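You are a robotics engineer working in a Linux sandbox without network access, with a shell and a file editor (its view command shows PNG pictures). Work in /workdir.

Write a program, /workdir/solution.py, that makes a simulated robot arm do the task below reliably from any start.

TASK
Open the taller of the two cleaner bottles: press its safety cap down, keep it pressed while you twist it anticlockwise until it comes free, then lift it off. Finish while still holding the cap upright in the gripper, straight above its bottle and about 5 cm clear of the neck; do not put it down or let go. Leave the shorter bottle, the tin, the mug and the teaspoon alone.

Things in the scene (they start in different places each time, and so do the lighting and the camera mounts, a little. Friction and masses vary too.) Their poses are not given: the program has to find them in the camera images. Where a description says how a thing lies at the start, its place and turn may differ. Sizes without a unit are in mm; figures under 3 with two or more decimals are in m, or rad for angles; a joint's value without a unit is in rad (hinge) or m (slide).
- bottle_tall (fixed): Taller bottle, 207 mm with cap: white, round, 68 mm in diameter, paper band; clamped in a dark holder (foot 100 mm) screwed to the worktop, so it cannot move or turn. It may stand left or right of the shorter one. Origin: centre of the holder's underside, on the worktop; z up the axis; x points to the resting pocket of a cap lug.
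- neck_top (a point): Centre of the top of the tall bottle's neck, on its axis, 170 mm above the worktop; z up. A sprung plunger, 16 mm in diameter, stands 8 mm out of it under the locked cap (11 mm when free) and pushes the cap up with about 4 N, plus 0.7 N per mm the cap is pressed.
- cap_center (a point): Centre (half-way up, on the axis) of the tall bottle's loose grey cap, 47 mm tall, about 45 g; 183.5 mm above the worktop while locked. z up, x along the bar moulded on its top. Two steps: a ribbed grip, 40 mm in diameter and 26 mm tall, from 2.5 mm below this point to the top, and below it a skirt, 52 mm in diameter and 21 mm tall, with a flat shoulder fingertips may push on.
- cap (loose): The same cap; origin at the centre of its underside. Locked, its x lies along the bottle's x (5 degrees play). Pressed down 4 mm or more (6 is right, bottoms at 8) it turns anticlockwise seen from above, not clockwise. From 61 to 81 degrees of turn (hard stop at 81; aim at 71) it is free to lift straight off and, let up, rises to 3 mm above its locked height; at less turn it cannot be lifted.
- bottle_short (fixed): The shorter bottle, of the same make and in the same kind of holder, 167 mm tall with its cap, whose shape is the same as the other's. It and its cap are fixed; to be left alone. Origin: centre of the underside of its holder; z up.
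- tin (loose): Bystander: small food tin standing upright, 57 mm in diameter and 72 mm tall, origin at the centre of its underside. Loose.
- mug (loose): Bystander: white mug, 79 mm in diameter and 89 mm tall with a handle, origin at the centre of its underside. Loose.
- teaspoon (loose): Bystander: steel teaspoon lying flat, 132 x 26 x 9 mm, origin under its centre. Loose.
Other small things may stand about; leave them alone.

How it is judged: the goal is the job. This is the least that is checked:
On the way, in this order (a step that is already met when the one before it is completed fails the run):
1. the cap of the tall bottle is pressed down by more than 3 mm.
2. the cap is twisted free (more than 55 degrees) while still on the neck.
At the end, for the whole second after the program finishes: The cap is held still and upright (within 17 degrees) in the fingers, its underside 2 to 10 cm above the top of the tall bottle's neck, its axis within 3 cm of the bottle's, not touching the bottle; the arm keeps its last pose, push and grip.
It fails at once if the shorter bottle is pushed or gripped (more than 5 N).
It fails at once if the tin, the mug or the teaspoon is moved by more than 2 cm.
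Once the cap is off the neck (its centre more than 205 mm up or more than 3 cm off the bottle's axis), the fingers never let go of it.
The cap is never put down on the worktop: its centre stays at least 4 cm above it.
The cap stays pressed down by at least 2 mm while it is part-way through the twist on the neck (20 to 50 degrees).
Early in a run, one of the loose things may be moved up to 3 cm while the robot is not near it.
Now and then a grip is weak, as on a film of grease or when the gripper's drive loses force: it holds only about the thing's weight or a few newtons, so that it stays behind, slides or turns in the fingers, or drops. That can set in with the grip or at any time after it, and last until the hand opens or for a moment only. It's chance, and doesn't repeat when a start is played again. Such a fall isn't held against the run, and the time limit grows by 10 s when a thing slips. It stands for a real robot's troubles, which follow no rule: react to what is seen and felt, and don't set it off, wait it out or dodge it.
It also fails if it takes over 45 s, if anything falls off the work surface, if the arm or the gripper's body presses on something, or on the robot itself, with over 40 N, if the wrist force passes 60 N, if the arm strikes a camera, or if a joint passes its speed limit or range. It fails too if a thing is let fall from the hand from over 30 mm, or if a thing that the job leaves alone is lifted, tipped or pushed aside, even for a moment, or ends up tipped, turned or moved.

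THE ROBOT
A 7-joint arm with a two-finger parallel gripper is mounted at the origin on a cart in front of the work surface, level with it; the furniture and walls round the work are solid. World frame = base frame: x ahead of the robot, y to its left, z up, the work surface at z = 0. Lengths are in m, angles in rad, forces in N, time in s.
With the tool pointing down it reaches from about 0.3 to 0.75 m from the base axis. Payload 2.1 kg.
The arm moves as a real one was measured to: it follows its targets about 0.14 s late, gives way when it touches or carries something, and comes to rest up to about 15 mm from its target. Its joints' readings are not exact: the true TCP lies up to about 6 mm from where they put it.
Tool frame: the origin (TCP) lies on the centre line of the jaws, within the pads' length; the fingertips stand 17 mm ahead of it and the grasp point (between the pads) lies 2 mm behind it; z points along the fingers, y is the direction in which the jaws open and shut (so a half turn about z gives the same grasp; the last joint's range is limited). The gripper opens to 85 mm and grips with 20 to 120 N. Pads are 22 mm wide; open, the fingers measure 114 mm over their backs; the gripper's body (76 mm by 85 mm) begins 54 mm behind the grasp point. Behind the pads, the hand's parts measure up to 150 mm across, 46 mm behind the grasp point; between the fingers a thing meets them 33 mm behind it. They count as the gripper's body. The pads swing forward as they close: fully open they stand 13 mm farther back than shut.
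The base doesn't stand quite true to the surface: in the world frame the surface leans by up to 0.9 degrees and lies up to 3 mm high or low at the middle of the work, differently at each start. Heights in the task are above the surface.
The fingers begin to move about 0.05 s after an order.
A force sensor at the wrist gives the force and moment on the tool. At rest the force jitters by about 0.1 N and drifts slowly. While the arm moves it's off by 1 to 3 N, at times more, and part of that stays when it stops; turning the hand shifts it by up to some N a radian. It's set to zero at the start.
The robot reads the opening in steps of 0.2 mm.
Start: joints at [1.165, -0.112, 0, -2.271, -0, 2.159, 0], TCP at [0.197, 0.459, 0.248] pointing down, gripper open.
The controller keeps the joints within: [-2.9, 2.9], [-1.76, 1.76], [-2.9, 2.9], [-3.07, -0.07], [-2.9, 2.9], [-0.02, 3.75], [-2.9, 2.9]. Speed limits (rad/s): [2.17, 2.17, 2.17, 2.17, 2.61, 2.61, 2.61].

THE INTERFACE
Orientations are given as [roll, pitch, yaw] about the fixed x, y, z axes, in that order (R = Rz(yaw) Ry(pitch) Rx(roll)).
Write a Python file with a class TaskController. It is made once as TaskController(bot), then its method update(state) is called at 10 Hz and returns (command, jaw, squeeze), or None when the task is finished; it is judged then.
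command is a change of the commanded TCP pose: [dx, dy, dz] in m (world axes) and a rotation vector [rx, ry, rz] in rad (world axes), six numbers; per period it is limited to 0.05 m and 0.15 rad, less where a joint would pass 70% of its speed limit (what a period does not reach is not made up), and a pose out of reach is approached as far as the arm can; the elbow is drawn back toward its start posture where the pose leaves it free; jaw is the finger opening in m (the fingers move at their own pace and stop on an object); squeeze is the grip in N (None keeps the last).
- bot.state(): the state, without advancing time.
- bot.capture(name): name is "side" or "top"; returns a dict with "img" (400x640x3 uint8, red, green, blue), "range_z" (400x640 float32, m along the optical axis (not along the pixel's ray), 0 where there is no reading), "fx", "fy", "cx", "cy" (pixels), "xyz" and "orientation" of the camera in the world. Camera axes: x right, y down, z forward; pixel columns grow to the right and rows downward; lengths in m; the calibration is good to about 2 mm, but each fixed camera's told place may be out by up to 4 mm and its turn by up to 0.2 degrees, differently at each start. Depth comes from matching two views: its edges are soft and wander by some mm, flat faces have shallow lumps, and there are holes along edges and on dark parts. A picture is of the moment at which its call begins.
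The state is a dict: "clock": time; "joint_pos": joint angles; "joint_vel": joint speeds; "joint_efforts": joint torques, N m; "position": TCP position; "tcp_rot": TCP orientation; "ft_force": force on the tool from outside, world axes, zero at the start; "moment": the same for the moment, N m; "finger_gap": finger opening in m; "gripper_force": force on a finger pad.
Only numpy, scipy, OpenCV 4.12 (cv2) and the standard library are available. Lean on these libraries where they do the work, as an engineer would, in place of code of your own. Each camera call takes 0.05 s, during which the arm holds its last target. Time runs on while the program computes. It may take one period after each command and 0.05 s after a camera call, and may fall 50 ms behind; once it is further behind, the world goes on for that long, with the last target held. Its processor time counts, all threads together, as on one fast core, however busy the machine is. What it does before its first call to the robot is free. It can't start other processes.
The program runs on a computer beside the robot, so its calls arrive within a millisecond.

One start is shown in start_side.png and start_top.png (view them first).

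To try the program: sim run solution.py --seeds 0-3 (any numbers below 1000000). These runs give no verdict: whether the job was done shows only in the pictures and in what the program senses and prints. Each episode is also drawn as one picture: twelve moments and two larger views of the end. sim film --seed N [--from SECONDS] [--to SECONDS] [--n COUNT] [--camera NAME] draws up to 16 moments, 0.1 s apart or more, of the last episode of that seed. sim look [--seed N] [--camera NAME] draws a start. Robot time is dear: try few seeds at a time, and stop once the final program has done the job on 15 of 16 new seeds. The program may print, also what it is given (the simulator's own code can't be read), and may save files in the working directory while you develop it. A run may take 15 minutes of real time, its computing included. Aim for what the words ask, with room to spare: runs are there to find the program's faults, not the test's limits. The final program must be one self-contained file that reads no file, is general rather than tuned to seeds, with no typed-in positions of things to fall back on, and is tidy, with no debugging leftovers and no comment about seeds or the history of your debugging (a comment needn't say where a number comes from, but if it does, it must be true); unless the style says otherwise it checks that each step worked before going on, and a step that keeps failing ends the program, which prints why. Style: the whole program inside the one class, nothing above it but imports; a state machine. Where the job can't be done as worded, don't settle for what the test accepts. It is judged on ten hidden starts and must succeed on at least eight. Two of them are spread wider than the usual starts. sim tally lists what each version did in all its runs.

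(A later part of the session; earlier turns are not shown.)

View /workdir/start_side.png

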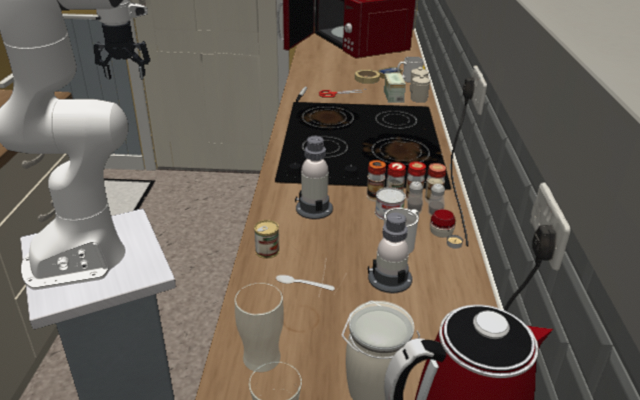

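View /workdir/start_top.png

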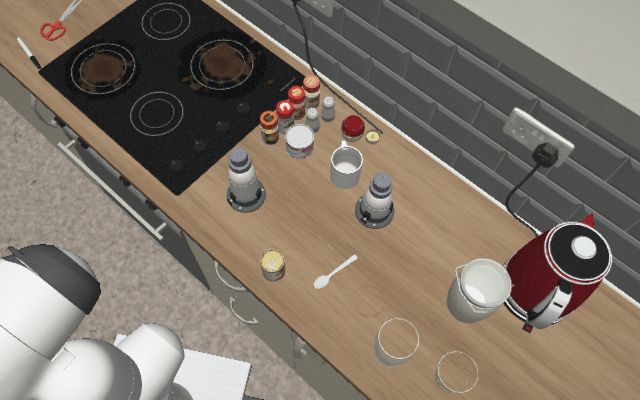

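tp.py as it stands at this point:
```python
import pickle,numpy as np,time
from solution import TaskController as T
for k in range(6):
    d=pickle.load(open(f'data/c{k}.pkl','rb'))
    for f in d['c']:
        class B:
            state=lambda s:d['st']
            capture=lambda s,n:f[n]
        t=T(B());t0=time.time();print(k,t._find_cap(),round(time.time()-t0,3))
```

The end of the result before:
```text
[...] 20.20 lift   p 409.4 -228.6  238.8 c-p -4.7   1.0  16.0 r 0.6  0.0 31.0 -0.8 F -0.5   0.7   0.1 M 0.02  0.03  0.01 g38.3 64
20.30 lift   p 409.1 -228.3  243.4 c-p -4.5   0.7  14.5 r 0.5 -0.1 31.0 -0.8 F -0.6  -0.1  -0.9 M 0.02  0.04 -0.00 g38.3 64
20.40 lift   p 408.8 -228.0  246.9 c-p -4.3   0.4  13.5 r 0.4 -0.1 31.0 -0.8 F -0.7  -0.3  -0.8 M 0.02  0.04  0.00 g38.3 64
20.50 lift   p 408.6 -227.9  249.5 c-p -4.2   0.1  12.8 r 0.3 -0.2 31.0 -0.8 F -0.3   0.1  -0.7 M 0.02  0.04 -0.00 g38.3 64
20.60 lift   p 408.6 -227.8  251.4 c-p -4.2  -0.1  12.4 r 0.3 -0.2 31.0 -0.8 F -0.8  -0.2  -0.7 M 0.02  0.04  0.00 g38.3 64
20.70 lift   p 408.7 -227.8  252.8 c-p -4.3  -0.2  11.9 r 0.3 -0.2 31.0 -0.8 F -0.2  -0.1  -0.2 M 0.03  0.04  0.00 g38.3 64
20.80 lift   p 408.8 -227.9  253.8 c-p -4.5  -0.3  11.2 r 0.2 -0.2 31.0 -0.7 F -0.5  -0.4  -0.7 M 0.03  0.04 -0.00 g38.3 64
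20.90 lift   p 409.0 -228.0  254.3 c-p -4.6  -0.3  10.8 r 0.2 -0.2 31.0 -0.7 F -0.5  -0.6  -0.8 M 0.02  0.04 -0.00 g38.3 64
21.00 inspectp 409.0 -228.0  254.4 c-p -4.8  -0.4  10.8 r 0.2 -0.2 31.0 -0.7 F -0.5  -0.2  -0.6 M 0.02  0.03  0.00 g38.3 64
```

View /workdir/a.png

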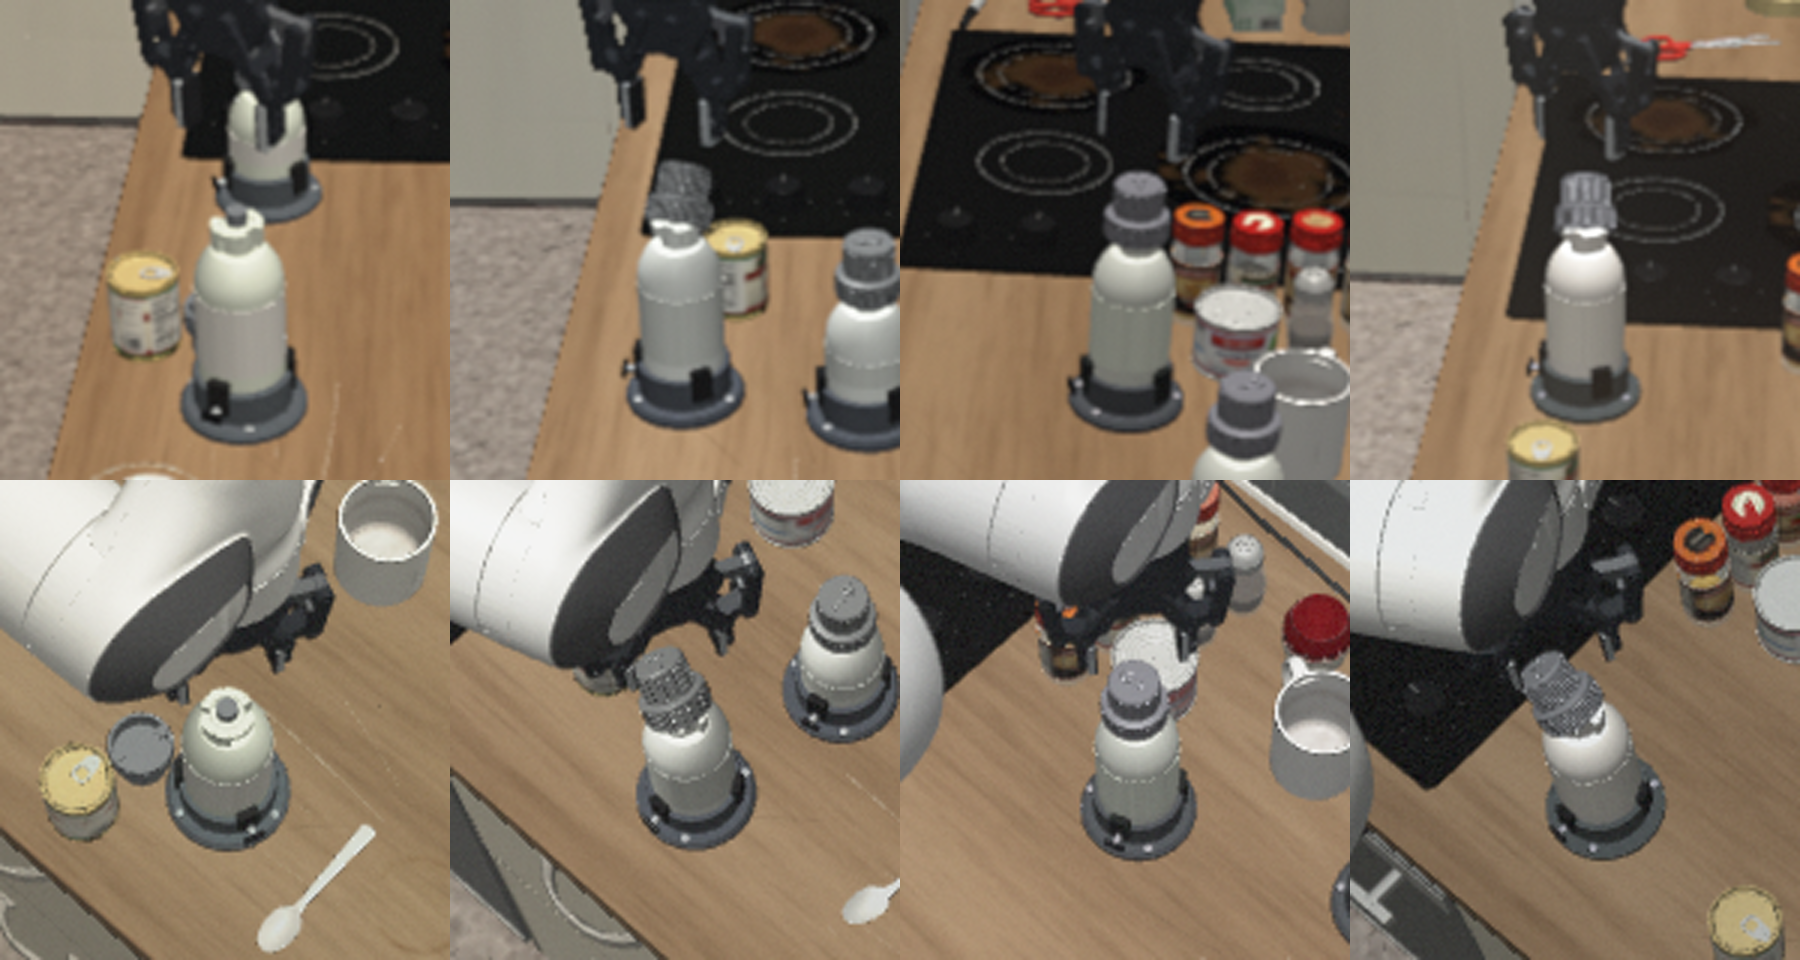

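```bash
cd /workdir; cat > solution.py <<'E'
import cv2
import numpy as np
from scipy.spatial.transform import Rotation


class TaskController:
    """Opens the taller bottle's press-and-twist cap and holds it above the neck.

    locate -> approach -> lower -> pinch -> swivel -> pinch -> press -> grip
           -> twist -> back_off -> lift -> inspect -> done
    After a setback: press (grip anew), release, rise or retreat.

    The top camera finds the cap roughly; two light pinches at right angles then
    centre the hand on it. The fingertips press on the cap's shoulder, so the
    press does not depend on friction. The cap's bottom stop is the datum for
    heights, and its hard stop is the datum for the turn.
    """

    PERIOD = 0.1
    MAX_SETBACKS = 5

    # Cap and bottle (m, rad).
    CAP_TOP = 0.207
    CAP_HEIGHT = 0.047
    SKIRT_RADIUS = 0.026
    GRIP_WIDTH = 0.040
    GRIP_HEIGHT = 0.026
    BODY_RADIUS = 0.034
    NECK_TOP = 0.170
    FULL_TRAVEL = 0.008
    PRESS_DEPTH = 0.006
    FREE_TURN = np.radians(71)
    STOP_TURN = np.radians(81)
    CLEARANCE = 0.050
    ON_NECK_RISE = 0.015     # raised less than this from its bottom stop, the cap is on the neck
    PERCH_RISE = 0.009       # allowance for a dropped cap that sits high on the neck

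    # Hand (m, N).
    TIP_AHEAD = 0.016        # fingertips beyond the TCP with the jaws on the cap
    PINCH_OVERLAP = 0.015    # how far the fingertips reach down the cap in a pinch
    HOVER = 0.060            # above the pinch
    JAW_OPEN = 0.085
    JAW_SHOULDER = 0.044     # clear of the ribbed grip, but over the shoulder
    JAW_SHUT = 0.028
    LIGHT_SQUEEZE = 20.0
    FIRM_SQUEEZE = 60.0

    # Contact (N, N m, m).
    BUMP_FORCE = 8.0
    BOTTOM_FORCE = 13.0      # the plunger alone gives under 10 N
    PULL_LIMIT = 8.0
    FORCE_LIMIT = 35.0
    STOP_TORQUE = 0.4
    SENSOR_LEVER = 0.3       # moment read per newton of side force at the pads

    # Servo gains, per period.
    LAG_GAIN = 0.4           # first-order model of the arm's delay
    POSITION_GAIN = 0.25
    ROTATION_GAIN = 0.15
    YIELD_GAIN = 0.0007      # m per N of side force

    def __init__(self, bot):
        self.bot = bot
        state = bot.state()
        self.pos = np.array(state["position"], float)
        self._sense(state)
        self._tare()
        self._aim(self.pos, self.yaw, self.PERIOD)
        self.home, self.home_yaw = self.pos.copy(), self.yaw
        self.jaw, self.squeeze = self.JAW_OPEN, self.LIGHT_SQUEEZE
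        self.state, self.ticks = "locate", 0
        self.setbacks = 0
        self.regrips = 0
        self.turned = 0.0        # anticlockwise turn of the hand over all twists
        self.unlocked = False

    def update(self, state):
        self._sense(state)
        if np.linalg.norm(self.force) > self.FORCE_LIMIT:
            self._give_up("the wrist force is too high")
        while self.state != "done":
            command = getattr(self, "_do_" + self.state)()
            if command is not None:
                self.ticks += 1
                return command, self.jaw, self.squeeze
        return None

    # ------------------------------------------------------------ transitions

    def _go(self, state):
        self.state, self.ticks = state, 0

    def _give_up(self, reason):
        print(f"{self.clock:.1f} s, {self.state}: giving up, {reason}")
        return self._go("done")

    def _setback(self, reason, state):
        self.setbacks += 1
        if self.setbacks > self.MAX_SETBACKS:
            return self._give_up(reason)
        print(f"{self.clock:.1f} s, {self.state}: {reason}; going to {state}")
        return self._go(state)

    def _regrip(self, reason):
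        """Grip anew with the cap kept pressed; if that has been tried, open the hand wide."""
        self.regrips += 1
        return self._setback(reason, "press" if self.regrips == 1 else "release")

    # ----------------------------------------------------------------- states
    # A state returns this period's command, or None once it has handed over.

    def _do_locate(self):
        self.seen_top = self._find_cap()
        if self.seen_top is None:
            return self._setback("no cap is seen on the taller bottle", "locate")
        self.axis = self.seen_top[:2].copy()
        self.pinch_z = self.seen_top[2] - self.PINCH_OVERLAP + self.TIP_AHEAD
        # End with the jaws square to the side camera, so that it sees the cap between them.
        sight = self.axis - self.bot.capture("side")["xyz"][:2]
        self.twist_yaw = np.arctan2(sight[1], sight[0]) - self.FREE_TURN
        return self._go("approach")

    def _do_approach(self):
        if self.ticks == 0:
            self._travel([*self.axis, self.pinch_z + self.HOVER], self.twist_yaw + np.pi / 2)
        if self._arrived(0.005):
            return self._go("lower")
        if self._overdue():
            return self._setback("the hand does not reach the bottle", "rise")
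        return self._servo()

    def _do_lower(self):
        if self.ticks == 0:
            self._tare()
            self._aim(self._pinch_point(), self.goal_yaw, 1.0)
        if self._push() > self.BUMP_FORCE:
            return self._setback("the fingers meet something on the way down", "rise")
        if self._arrived(0.003):
            return self._go("pinch")
        if self._overdue():
            return self._setback("the hand does not settle round the cap", "rise")
        return self._servo()

    def _do_pinch(self):
        """Close lightly: a locked cap pulls the hand onto its axis, a loose one is set straight."""
        if self.ticks == 0:
            self._tare()
            self.jaw, self.squeeze = self.JAW_SHUT, self.LIGHT_SQUEEZE
            self.steady = 0
        touching = self.pad_force > 1.0 if self.unlocked else self._on_cap()
        self.steady = self.steady + 1 if touching else 0
        if self._empty() and self.unlocked:
            return self._give_up("the cap has fallen off the bottle")
        if self._empty() or self.ticks > 20:
            return self._setback("the fingers do not close on the cap", "rise")
        if self.steady >= 4:
            if not self.unlocked:
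                jaw_axis = self.rot.apply([0, 1, 0])[:2]
                self.axis += jaw_axis * (jaw_axis @ (self.pos[:2] - self.axis))
            return self._go("swivel" if self.yaw - self.twist_yaw > np.pi / 4 else "press")
        return np.r_[self._yield(), np.zeros(4)]

    def _do_swivel(self):
        """Open, then turn round the cap to where the twist begins."""
        self.jaw = self.JAW_OPEN
        if self.ticks < 2:
            return np.zeros(6)
        if self.ticks == 2:
            self._travel(self._pinch_point(), self.twist_yaw)
        if self._arrived(0.003):
            return self._go("pinch")
        if self._overdue():
            return self._setback("the hand does not turn round the cap", "rise")
        return self._servo()

    def _do_press(self):
        """Slide the fingertips down onto the shoulder and push until the cap bottoms."""
        if self.ticks == 0:
            self.jaw, self.squeeze = self.JAW_SHOULDER, self.LIGHT_SQUEEZE
            self._travel([*self.axis, self.pos[2]], self.yaw if self.unlocked else self.twist_yaw)
        if self._push() > self.BOTTOM_FORCE and abs(self.step[2]) < 0.0003 and self._move_ended():
            return self._go("grip")
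        expected_z = self.pinch_z + self.PINCH_OVERLAP - self.GRIP_HEIGHT - self.FULL_TRAVEL
        if self.ticks > 50 or self.pos[2] < expected_z - 0.015:
            return self._setback("the cap's bottom stop is not felt", "rise")
        command = self._servo()
        command[:2] += self._yield()
        command[2] = -np.clip(0.0005 * (self.BOTTOM_FORCE + 2 - self._push()), -0.001, 0.003)
        return command

    def _do_grip(self):
        self.jaw, self.squeeze = self.JAW_SHUT, self.FIRM_SQUEEZE
        if self.ticks >= 3 and self._holding():
            if not self.unlocked:
                self.axis, self.bottom_z = self.pos[:2].copy(), self.pos[2]
            underside = self.CAP_TOP - self.CAP_HEIGHT - self.FULL_TRAVEL
            self.hold_z = self.bottom_z + self.NECK_TOP + self.CLEARANCE - underside
            return self._go("lift" if self.unlocked else "twist")
        if self.ticks > 6:
            return self._setback("the grip is not firm", "release")
        return np.r_[self._yield(), np.zeros(4)]

    def _do_twist(self):
        """Turn, pressed, until the hard stop shows that the cap has come round with the hand."""
        if self.ticks == 0:
            self.start_yaw, self.turned_before = self.yaw, self.turned
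        turn = self.yaw - self.start_yaw
        self.turned = self.turned_before + turn
        if self.moment_zero[2] - self.moment[2] > self.STOP_TORQUE:
            if self.turned < self.FREE_TURN:
                return self._regrip("the cap jams short of its stop")
            return self._go("back_off")
        if self._grip_failed() or turn > self.STOP_TURN + np.radians(20):
            return self._regrip("the cap slips in the fingers")
        if self.ticks > 70:
            return self._regrip("the cap does not stay pressed")
        command = self._hold_pressed()
        if self._depth() > self.PRESS_DEPTH - 0.0015:
            command[5] = 0.08 if self.turned < self.FREE_TURN - np.radians(5) else 0.04
        return command

    def _do_back_off(self):
        """Turn back from the hard stop to the middle of the free range."""
        if self.ticks == 0:
            self.goal_yaw = self.yaw - (self.STOP_TURN - self.FREE_TURN)
        error = self.goal_yaw - self.yaw
        if self._grip_failed() or self.ticks > 25:
            return self._regrip("the cap does not turn back from its stop")
        if error > -np.radians(1):
            self.unlocked = True
            return self._go("lift")
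        command = self._hold_pressed()
        command[5] = 0.3 * error
        return command

    def _do_lift(self):
        if self.ticks == 0:
            duration = max(0.8, abs(self.hold_z - self.pos[2]) / 0.032)
            self._aim([*self.axis, self.hold_z], self.yaw, duration)
        if self._empty():
            return self._setback("the cap has left the fingers", "rise")
        if self.pos[2] - self.bottom_z < self.ON_NECK_RISE:
            if self._push() < -self.PULL_LIMIT:
                self.unlocked = False
                return self._regrip("the cap is still caught")
            if self._grip_failed():
                return self._regrip("the grip is too weak to lift the cap")
        if self._arrived(0.004):
            return self._go("inspect")
        if self._overdue():
            return self._give_up("the hand does not rise")
        command = self._servo()
        command[:2] += self._yield()
        return command

    def _do_inspect(self):
        """Confirm by touch and by sight that the cap is held at the right height."""
        if self._empty():
            return self._setback("the cap has left the fingers", "rise")
        clearance = self._seen_clearance()
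        if clearance is None or not self._on_cap():
            if self.ticks > 10:
                return self._give_up("the cap cannot be confirmed in the fingers")
            return np.zeros(6)
        if abs(clearance - self.CLEARANCE) > 0.012:
            self.hold_z += np.clip(self.CLEARANCE - clearance, -0.01, self.GRIP_HEIGHT)
            return self._setback("the cap has shifted in the fingers", "lift")
        print(f"{self.clock:.1f} s: the cap is held {clearance * 1000:.0f} mm above the neck "
              f"with {self.pad_force:.0f} N")
        return self._go("done")

    def _do_release(self):
        """Take the load off the fingertips, so that they can open past the shoulder."""
        self.jaw = self.JAW_SHOULDER
        if self._push() < 3.0 or self.ticks > 15:
            return self._go("swivel")
        return np.r_[self._yield(), 0.004, np.zeros(3)]

    def _do_rise(self):
        """Open and go straight up, then start over; only a locked cap is looked for anew."""
        if self.ticks == 0:
            self.jaw = self.JAW_OPEN
            self._aim([*self.pos[:2], self.pinch_z + self.HOVER], self.yaw, 1.0)
        if self._arrived(0.01):
            return self._go("approach" if self.unlocked else "retreat")
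        if self._overdue():
            return self._give_up("the hand does not come clear of the bottle")
        return self._servo()

    def _do_retreat(self):
        """Go back to the start pose, out of the top camera's way."""
        if self.ticks == 0:
            self._travel(self.home, self.home_yaw)
        if self._arrived(0.02):
            return self._go("locate")
        if self._overdue():
            return self._give_up("the hand does not get back to its start")
        return self._servo()

    # ------------------------------------------------------------------ touch

    def _sense(self, state):
        position = np.array(state["position"], float)
        self.step, self.pos = position - self.pos, position
        self.clock = state["clock"]
        self.rot = Rotation.from_euler("xyz", state["tcp_rot"])
        self.yaw = state["tcp_rot"][2]
        self.force = np.array(state["ft_force"], float)
        self.moment = np.array(state["moment"], float)
        self.gap = state["finger_gap"]
        self.pad_force = state["gripper_force"]
        if self._holding():
            self.last_held = self.clock

    def _tare(self):
        self.force_zero, self.moment_zero = self.force.copy(), self.moment.copy()

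    def _push(self):
        return self.force[2] - self.force_zero[2]

    def _depth(self):
        return self.FULL_TRAVEL - (self.pos[2] - self.bottom_z)

    def _on_cap(self):
        return abs(self.gap - self.GRIP_WIDTH) < 0.003 and self.pad_force > 0.1

    def _holding(self):
        return self._on_cap() and self.pad_force > 0.5 * self.FIRM_SQUEEZE

    def _grip_failed(self):
        return self.clock - self.last_held > 1.5 * self.PERIOD

    def _empty(self):
        return self.gap < self.GRIP_WIDTH - 0.008

    # ------------------------------------------------------------------ sight

    def _cloud(self, camera):
        """World point of every pixel (NaN without a reading), and the camera's place."""
        shot = self.bot.capture(camera)
        depth = cv2.medianBlur(shot["range_z"], 3)
        depth = np.where(depth > 0, depth, np.nan)
        rows, cols = np.indices(depth.shape)
        rays = np.dstack([(cols - shot["cx"]) / shot["fx"], (rows - shot["cy"]) / shot["fy"],
                          np.ones(depth.shape)])
        to_world = Rotation.from_euler("xyz", shot["orientation"]).as_matrix()
        return (rays * depth[..., None]) @ to_world.T + shot["xyz"], np.asarray(shot["xyz"])

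    def _find_cap(self):
        """Centre of the cap's top: a small flat disc, at the right height, over a bottle's body."""
        cloud, _ = self._cloud("top")
        height = cloud[..., 2]
        body = cloud[(height > 0.06) & (height < 0.11)][:, :2]
        tall = (height > self.CAP_TOP - 0.022).astype(np.uint8)
        count, labels, stats, _ = cv2.connectedComponentsWithStats(tall)
        best, best_support = None, 20
        for label in range(1, count):
            if not 60 < stats[label, cv2.CC_STAT_AREA] < 2000:
                continue
            points = cloud[labels == label]
            face = points[points[:, 2] > np.percentile(points[:, 2], 90) - 0.008]
            centre = np.r_[face[:, :2].mean(axis=0), np.median(face[:, 2])]
            radius = np.percentile(np.linalg.norm(face[:, :2] - centre[:2], axis=1), 90)
            off_wall = np.linalg.norm(body - centre[:2], axis=1) - self.BODY_RADIUS
            support = np.sum(np.abs(off_wall) < 0.010)
            if (abs(centre[2] - self.CAP_TOP) < 0.018 and 0.010 < radius < 0.028
                    and 0.25 < np.linalg.norm(centre[:2]) < 0.85 and support > best_support):
                best, best_support = centre, support
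        return best

    def _seen_clearance(self):
        """Height of the lifted cap's underside over the neck, or None if it is not seen."""
        cloud, eye = self._cloud("side")
        ahead = self.seen_top[:2] - eye[:2]
        ahead /= np.linalg.norm(ahead)
        offset = cloud[..., :2] - self.seen_top[:2]
        along, across = offset @ ahead, offset @ [-ahead[1], ahead[0]]
        above = cloud[..., 2] - self.NECK_TOP
        front = ((np.abs(along + self.SKIRT_RADIUS) < 0.018) & (np.abs(across) < 0.015)
                 & (above > 0.015) & (above < 0.11))
        return np.percentile(above[front], 4) if front.sum() > 40 else None

    # ----------------------------------------------------------------- motion

    def _pinch_point(self):
        return [*self.axis, self.pinch_z + (self.PERCH_RISE if self.unlocked else 0.0)]

    def _aim(self, position, yaw, duration):
        """Begin a smooth move from the present pose."""
        self.goal, self.goal_yaw = np.array(position, float), yaw
        self.origin = np.r_[self.pos, self.yaw]
        self.reference, self.expected = self.origin.copy(), self.origin.copy()
        self.move_ticks, self.move_tick = max(1, round(duration / self.PERIOD)), 0

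    def _travel(self, position, yaw):
        distance = np.linalg.norm(np.asarray(position) - self.pos)
        self._aim(position, yaw, max(0.6, distance / 0.28, abs(yaw - self.yaw) / 0.95))

    def _servo(self):
        """Next step of the move, plus a correction for the arm's standing error."""
        self.expected += self.LAG_GAIN * (self.reference - self.expected)
        self.move_tick += 1
        s = min(1.0, self.move_tick / self.move_ticks)
        span = np.r_[self.goal, self.goal_yaw] - self.origin
        reference = self.origin + s * s * (3 - 2 * s) * span
        advance, self.reference = reference - self.reference, reference
        upright = Rotation.from_euler("xyz", [np.pi, 0, self.expected[3]])
        shift = np.clip(self.POSITION_GAIN * (self.expected[:3] - self.pos), -0.003, 0.003)
        turn = np.clip(self.ROTATION_GAIN * (upright * self.rot.inv()).as_rotvec(), -0.01, 0.01)
        return np.r_[advance[:3] + shift, turn + [0, 0, advance[3]]]

    def _move_ended(self):
        return self.move_tick > self.move_ticks + 1

    def _arrived(self, tolerance):
        return (self._move_ended()
                and np.linalg.norm(self.goal - self.pos) < tolerance
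                and np.linalg.norm(self.step) < tolerance / 3
                and abs(self.goal_yaw - self.yaw) < 0.04)

    def _overdue(self):
        return self.move_tick > self.move_ticks + 30

    def _yield(self):
        """Sideways step that sheds the side force, which is read from the moment (less noisy)."""
        moment = self.moment - self.moment_zero
        side_force = np.array([-moment[1], moment[0]]) / self.SENSOR_LEVER
        return np.clip(self.YIELD_GAIN * side_force, -0.003, 0.003)

    def _hold_pressed(self):
        """Step that eases the cap from its bottom stop towards the proper depth."""
        ease = np.clip(0.5 * (self._depth() - self.PRESS_DEPTH), -0.002, 0.001)
        return np.r_[self._yield(), ease, np.zeros(3)]
E
cat > summ.py <<'E'
import pickle,sys,numpy as np
for f in sys.argv[1:]:
    L=pickle.load(open(f,'rb'))[0]
    G=lambda ph:[s for p,s,c,j in L if p==ph]
    tw=G('twist');li=G('lift')
    if not tw or not li: print(f,'--');continue
    z0=tw[0]['position'][2];y=lambda s:np.degrees(s['tcp_rot'][2]-tw[0]['tcp_rot'][2])
    d=[8-(s['position'][2]-z0)*1e3 for s in tw]
    lo=G('lower')[-1]['position']
    weak=[(p,round(s['clock'],1),round(s['gripper_force'])) for p,s,c,j in L if (p in('twist','back_off','lift','inspect') and s['gripper_force']<40) or (p=='pinch' and s['finger_gap']<.041 and s['gripper_force']<12)]
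    print(f[5:],'xy',(tw[0]['position']*1e3).round(),'corr',((tw[0]['position']-lo)*1e3).round(1),f"depth {min(d):.1f}-{max(d):.1f} stop {y(G('back_off')[0]):.0f} lift@{y(li[min(8,len(li)-1)]):.0f} Mz {min(s['moment'][2] for p,s,c,j in L):.2f} free {min(s['moment'][2] for s in tw[:14]):.2f} pull {min(s['ft_force'][2] for s in li):.1f} end",((L[-1][1]['position']-tw[0]['position'])*1e3).round(1),weak)
E
rm data/r*; python3 tp.py | head -20; cat solution.py wrap.txt > dev.py; sim run dev.py --seeds 10-17 | grep -v drawn; python3 summ.py data/r*
```

```text
0 [ 0.60159404 -0.16012321  0.20338095] 0.022
0 [ 0.6031724  -0.15971389  0.20262805] 0.009
0 [ 0.60175821 -0.16223117  0.20348866] 0.01
1 [ 0.44766895 -0.12510562  0.20737355] 0.01
1 [ 0.44663077 -0.12478344  0.20770404] 0.009
1 [ 0.44700594 -0.12564646  0.20624181] 0.01
2 [ 0.54392448 -0.14568312  0.20694582] 0.009
2 [ 0.54255978 -0.14653333  0.20608455] 0.008
2 [ 0.54286248 -0.14732972  0.2067842 ] 0.008
3 [ 0.40567802 -0.22672443  0.20391006] 0.01
3 [ 0.40643278 -0.22642544  0.20436593] 0.009
3 [ 0.40504247 -0.22658788  0.20479094] 0.01
4 [0.58931729 0.01808019 0.21021917] 0.015
4 [0.59072055 0.01757257 0.20873319] 0.008
4 [0.58969656 0.01824908 0.2081156 ] 0.008
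5 [ 0.52760557 -0.01675121  0.20322036] 0.011
5 [ 0.52813874 -0.01788747  0.20429392] 0.01
5 [ 0.52677338 -0.0178937   0.20339278] 0.011
seed 10: ran (17.35 s)
  peaks (forces smoothed over 0.04 s; joint_speed as a share of its limit): {'wrist_N': 20.57, 'joint_speed': 0.53}
  printed:
    [0.0 approach] [3.4 lower] [5.1 pinch] [5.8 swivel] [7.9 pinch] [8.6 press] [10.3 grip] [10.6 twist] [12.8 back_off] [13.6 lift] [15.9 inspect] 15.9 s: the cap is held 53 mm above the neck with 64 N
    [15.9 done]
    /workdir/data/r299680.pkl
seed 11: ran (16.15 s)
  peaks (forces smoothed over 0.04 s; joint_speed as a share of its limit): {'wrist_N': 24.21, 'joint_speed': 0.51}
  printed:
    [0.0 approach] [3.0 lower] [4.2 pinch] [4.9 swivel] [7.0 pinch] [7.7 press] [9.2 grip] [9.5 twist] [11.7 back_off] [12.5 lift] [14.7 inspect] 14.7 s: the cap is held 57 mm above the neck with 63 N
    [14.7 done]
    /workdir/data/r297606.pkl
seed 12: ran (16.95 s)
  peaks (forces smoothed over 0.04 s; joint_speed as a share of its limit): {'wrist_N': 19.08, 'joint_speed': 0.53}
  printed:
    [0.0 approach] [3.2 lower] [4.9 pinch] [5.6 swivel] [7.7 pinch] [8.4 press] [10.1 grip] [10.4 twist] [12.5 back_off] [13.3 lift] [15.5 inspect] 15.5 s: the cap is held 57 mm above the neck with 65 N
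    [15.5 done]
    /workdir/data/r299681.pkl
seed 13: ran (21.55 s)
  peaks (forces smoothed over 0.04 s; joint_speed as a share of its limit): {'wrist_N': 22.64, 'joint_speed': 0.55}
  printed:
    [0.0 approach] [3.5 lower] [5.2 pinch] [5.9 swivel] [8.0 pinch] [8.7 press] [10.7 grip] [11.0 twist] 12.3 s, twist: the cap slips in the fingers; going to press
    [12.3 press] [13.4 grip] [13.7 twist] [17.0 back_off] [17.8 lift] [20.1 inspect] 20.1 s: the cap is held 55 mm above the neck with 64 N
    [20.1 done]
    /workdir/data/r299994.pkl
seed 14: ran (17.35 s)
  peaks (forces smoothed over 0.04 s; joint_speed as a share of its limit): {'wrist_N': 15.36, 'joint_speed': 0.52}
  printed:
    [0.0 approach] [4.2 lower] [5.4 pinch] [6.1 swivel] [8.2 pinch] [8.9 press] [10.4 grip] [10.7 twist] [12.8 back_off] [13.6 lift] [15.9 inspect] 15.9 s: the cap is held 55 mm above the neck with 62 N
    [15.9 done]
    /workdir/data/r299557.pkl
seed 15: ran (16.15 s)
  peaks (forces smoothed over 0.04 s; joint_speed as a share of its limit): {'wrist_N': 21.85, 'joint_speed': 0.53}
  printed:
    [0.0 approach] [3.1 lower] [4.3 pinch] [5.0 swivel] [7.1 pinch] [7.8 press] [9.3 grip] [9.6 twist] [11.8 back_off] [12.5 lift] [14.7 inspect] 14.7 s: the cap is held 48 mm above the neck with 65 N
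    [14.7 done]
    /workdir/data/r301672.pkl
seed 16: ran (17.35 s)
  peaks (forces smoothed over 0.04 s; joint_speed as a share of its limit): {'wrist_N': 19.16, 'joint_speed': 0.53}
  printed:
    [0.0 approach] [3.4 lower] [5.5 pinch] [6.2 swivel] [8.3 pinch] [9.0 press] [10.6 grip] [10.9 twist] [12.9 back_off] [13.6 lift] [15.9 inspect] 15.9 s: the cap is held 56 mm above the neck with 61 N
    [15.9 done]
    /workdir/data/r299022.pkl
seed 17: ran (17.15 s)
  peaks (forces smoothed over 0.04 s; joint_speed as a share of its limit): {'wrist_N': 15.57, 'joint_speed': 0.53}
  printed:
    [0.0 approach] [3.7 lower] [4.9 pinch] [5.6 swivel] [7.7 pinch] [8.4 press] [10.2 grip] [10.5 twist] [12.6 back_off] [13.4 lift] [15.7 inspect] 15.7 s: the cap is held 58 mm above the neck with 61 N
    [15.7 done]
    /workdir/data/r302977.pkl
8 run
r297606.pkl xy [434. -30. 183.] corr [  4.1   5.9 -18. ] depth 5.5-8.0 stop 84 lift@73 Mz -0.58 free -0.04 pull -1.1 end [ 0.9 -0.6 68.1] []
r299022.pkl xy [ 417. -337.  191.] corr [  2.7   7.  -23.2] depth 5.7-8.0 stop 80 lift@69 Mz -0.67 free -0.07 pull -1.7 end [ 1.8 -1.1 68.5] []
r299557.pkl xy [ 623. -261.  189.] corr [  6.5  -1.5 -16.8] depth 5.6-8.0 stop 82 lift@71 Mz -0.71 free -0.05 pull -1.7 end [ 2.5 -1.4 68.9] []
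r299680.pkl xy [ 511. -147.  189.] corr [ -2.5   2.4 -15.9] depth 6.5-8.0 stop 84 lift@73 Mz -0.79 free -0.05 pull -2.1 end [ 0.5  0.  66.5] []
r299681.pkl xy [ 423. -295.  188.] corr [  2.8   2.6 -18.5] depth 5.2-8.0 stop 81 lift@71 Mz -0.81 free -0.06 pull -1.3 end [ 1.9 -1.  68.8] []
r299994.pkl xy [ 483. -221.  187.] corr [ -0.2   4.9 -23.9] depth 6.2-8.0 stop 86 lift@76 Mz -0.83 free -0.06 pull -1.2 end [-1.7  0.4 66.1] [('twist', 12.2, 23)]
r301672.pkl xy [468. -44. 186.] corr [ -3.5   4.  -16.9] depth 5.4-8.0 stop 84 lift@73 Mz -0.61 free -0.04 pull -2.0 end [ 0.9 -0.  67.3] []
r302977.pkl xy [ 599. -130.  190.] corr [  6.8   4.4 -20. ] depth 6.2-8.0 stop 81 lift@71 Mz -0.80 free -0.03 pull -1.7 end [ 0.8 -0.7 66.6] []
```

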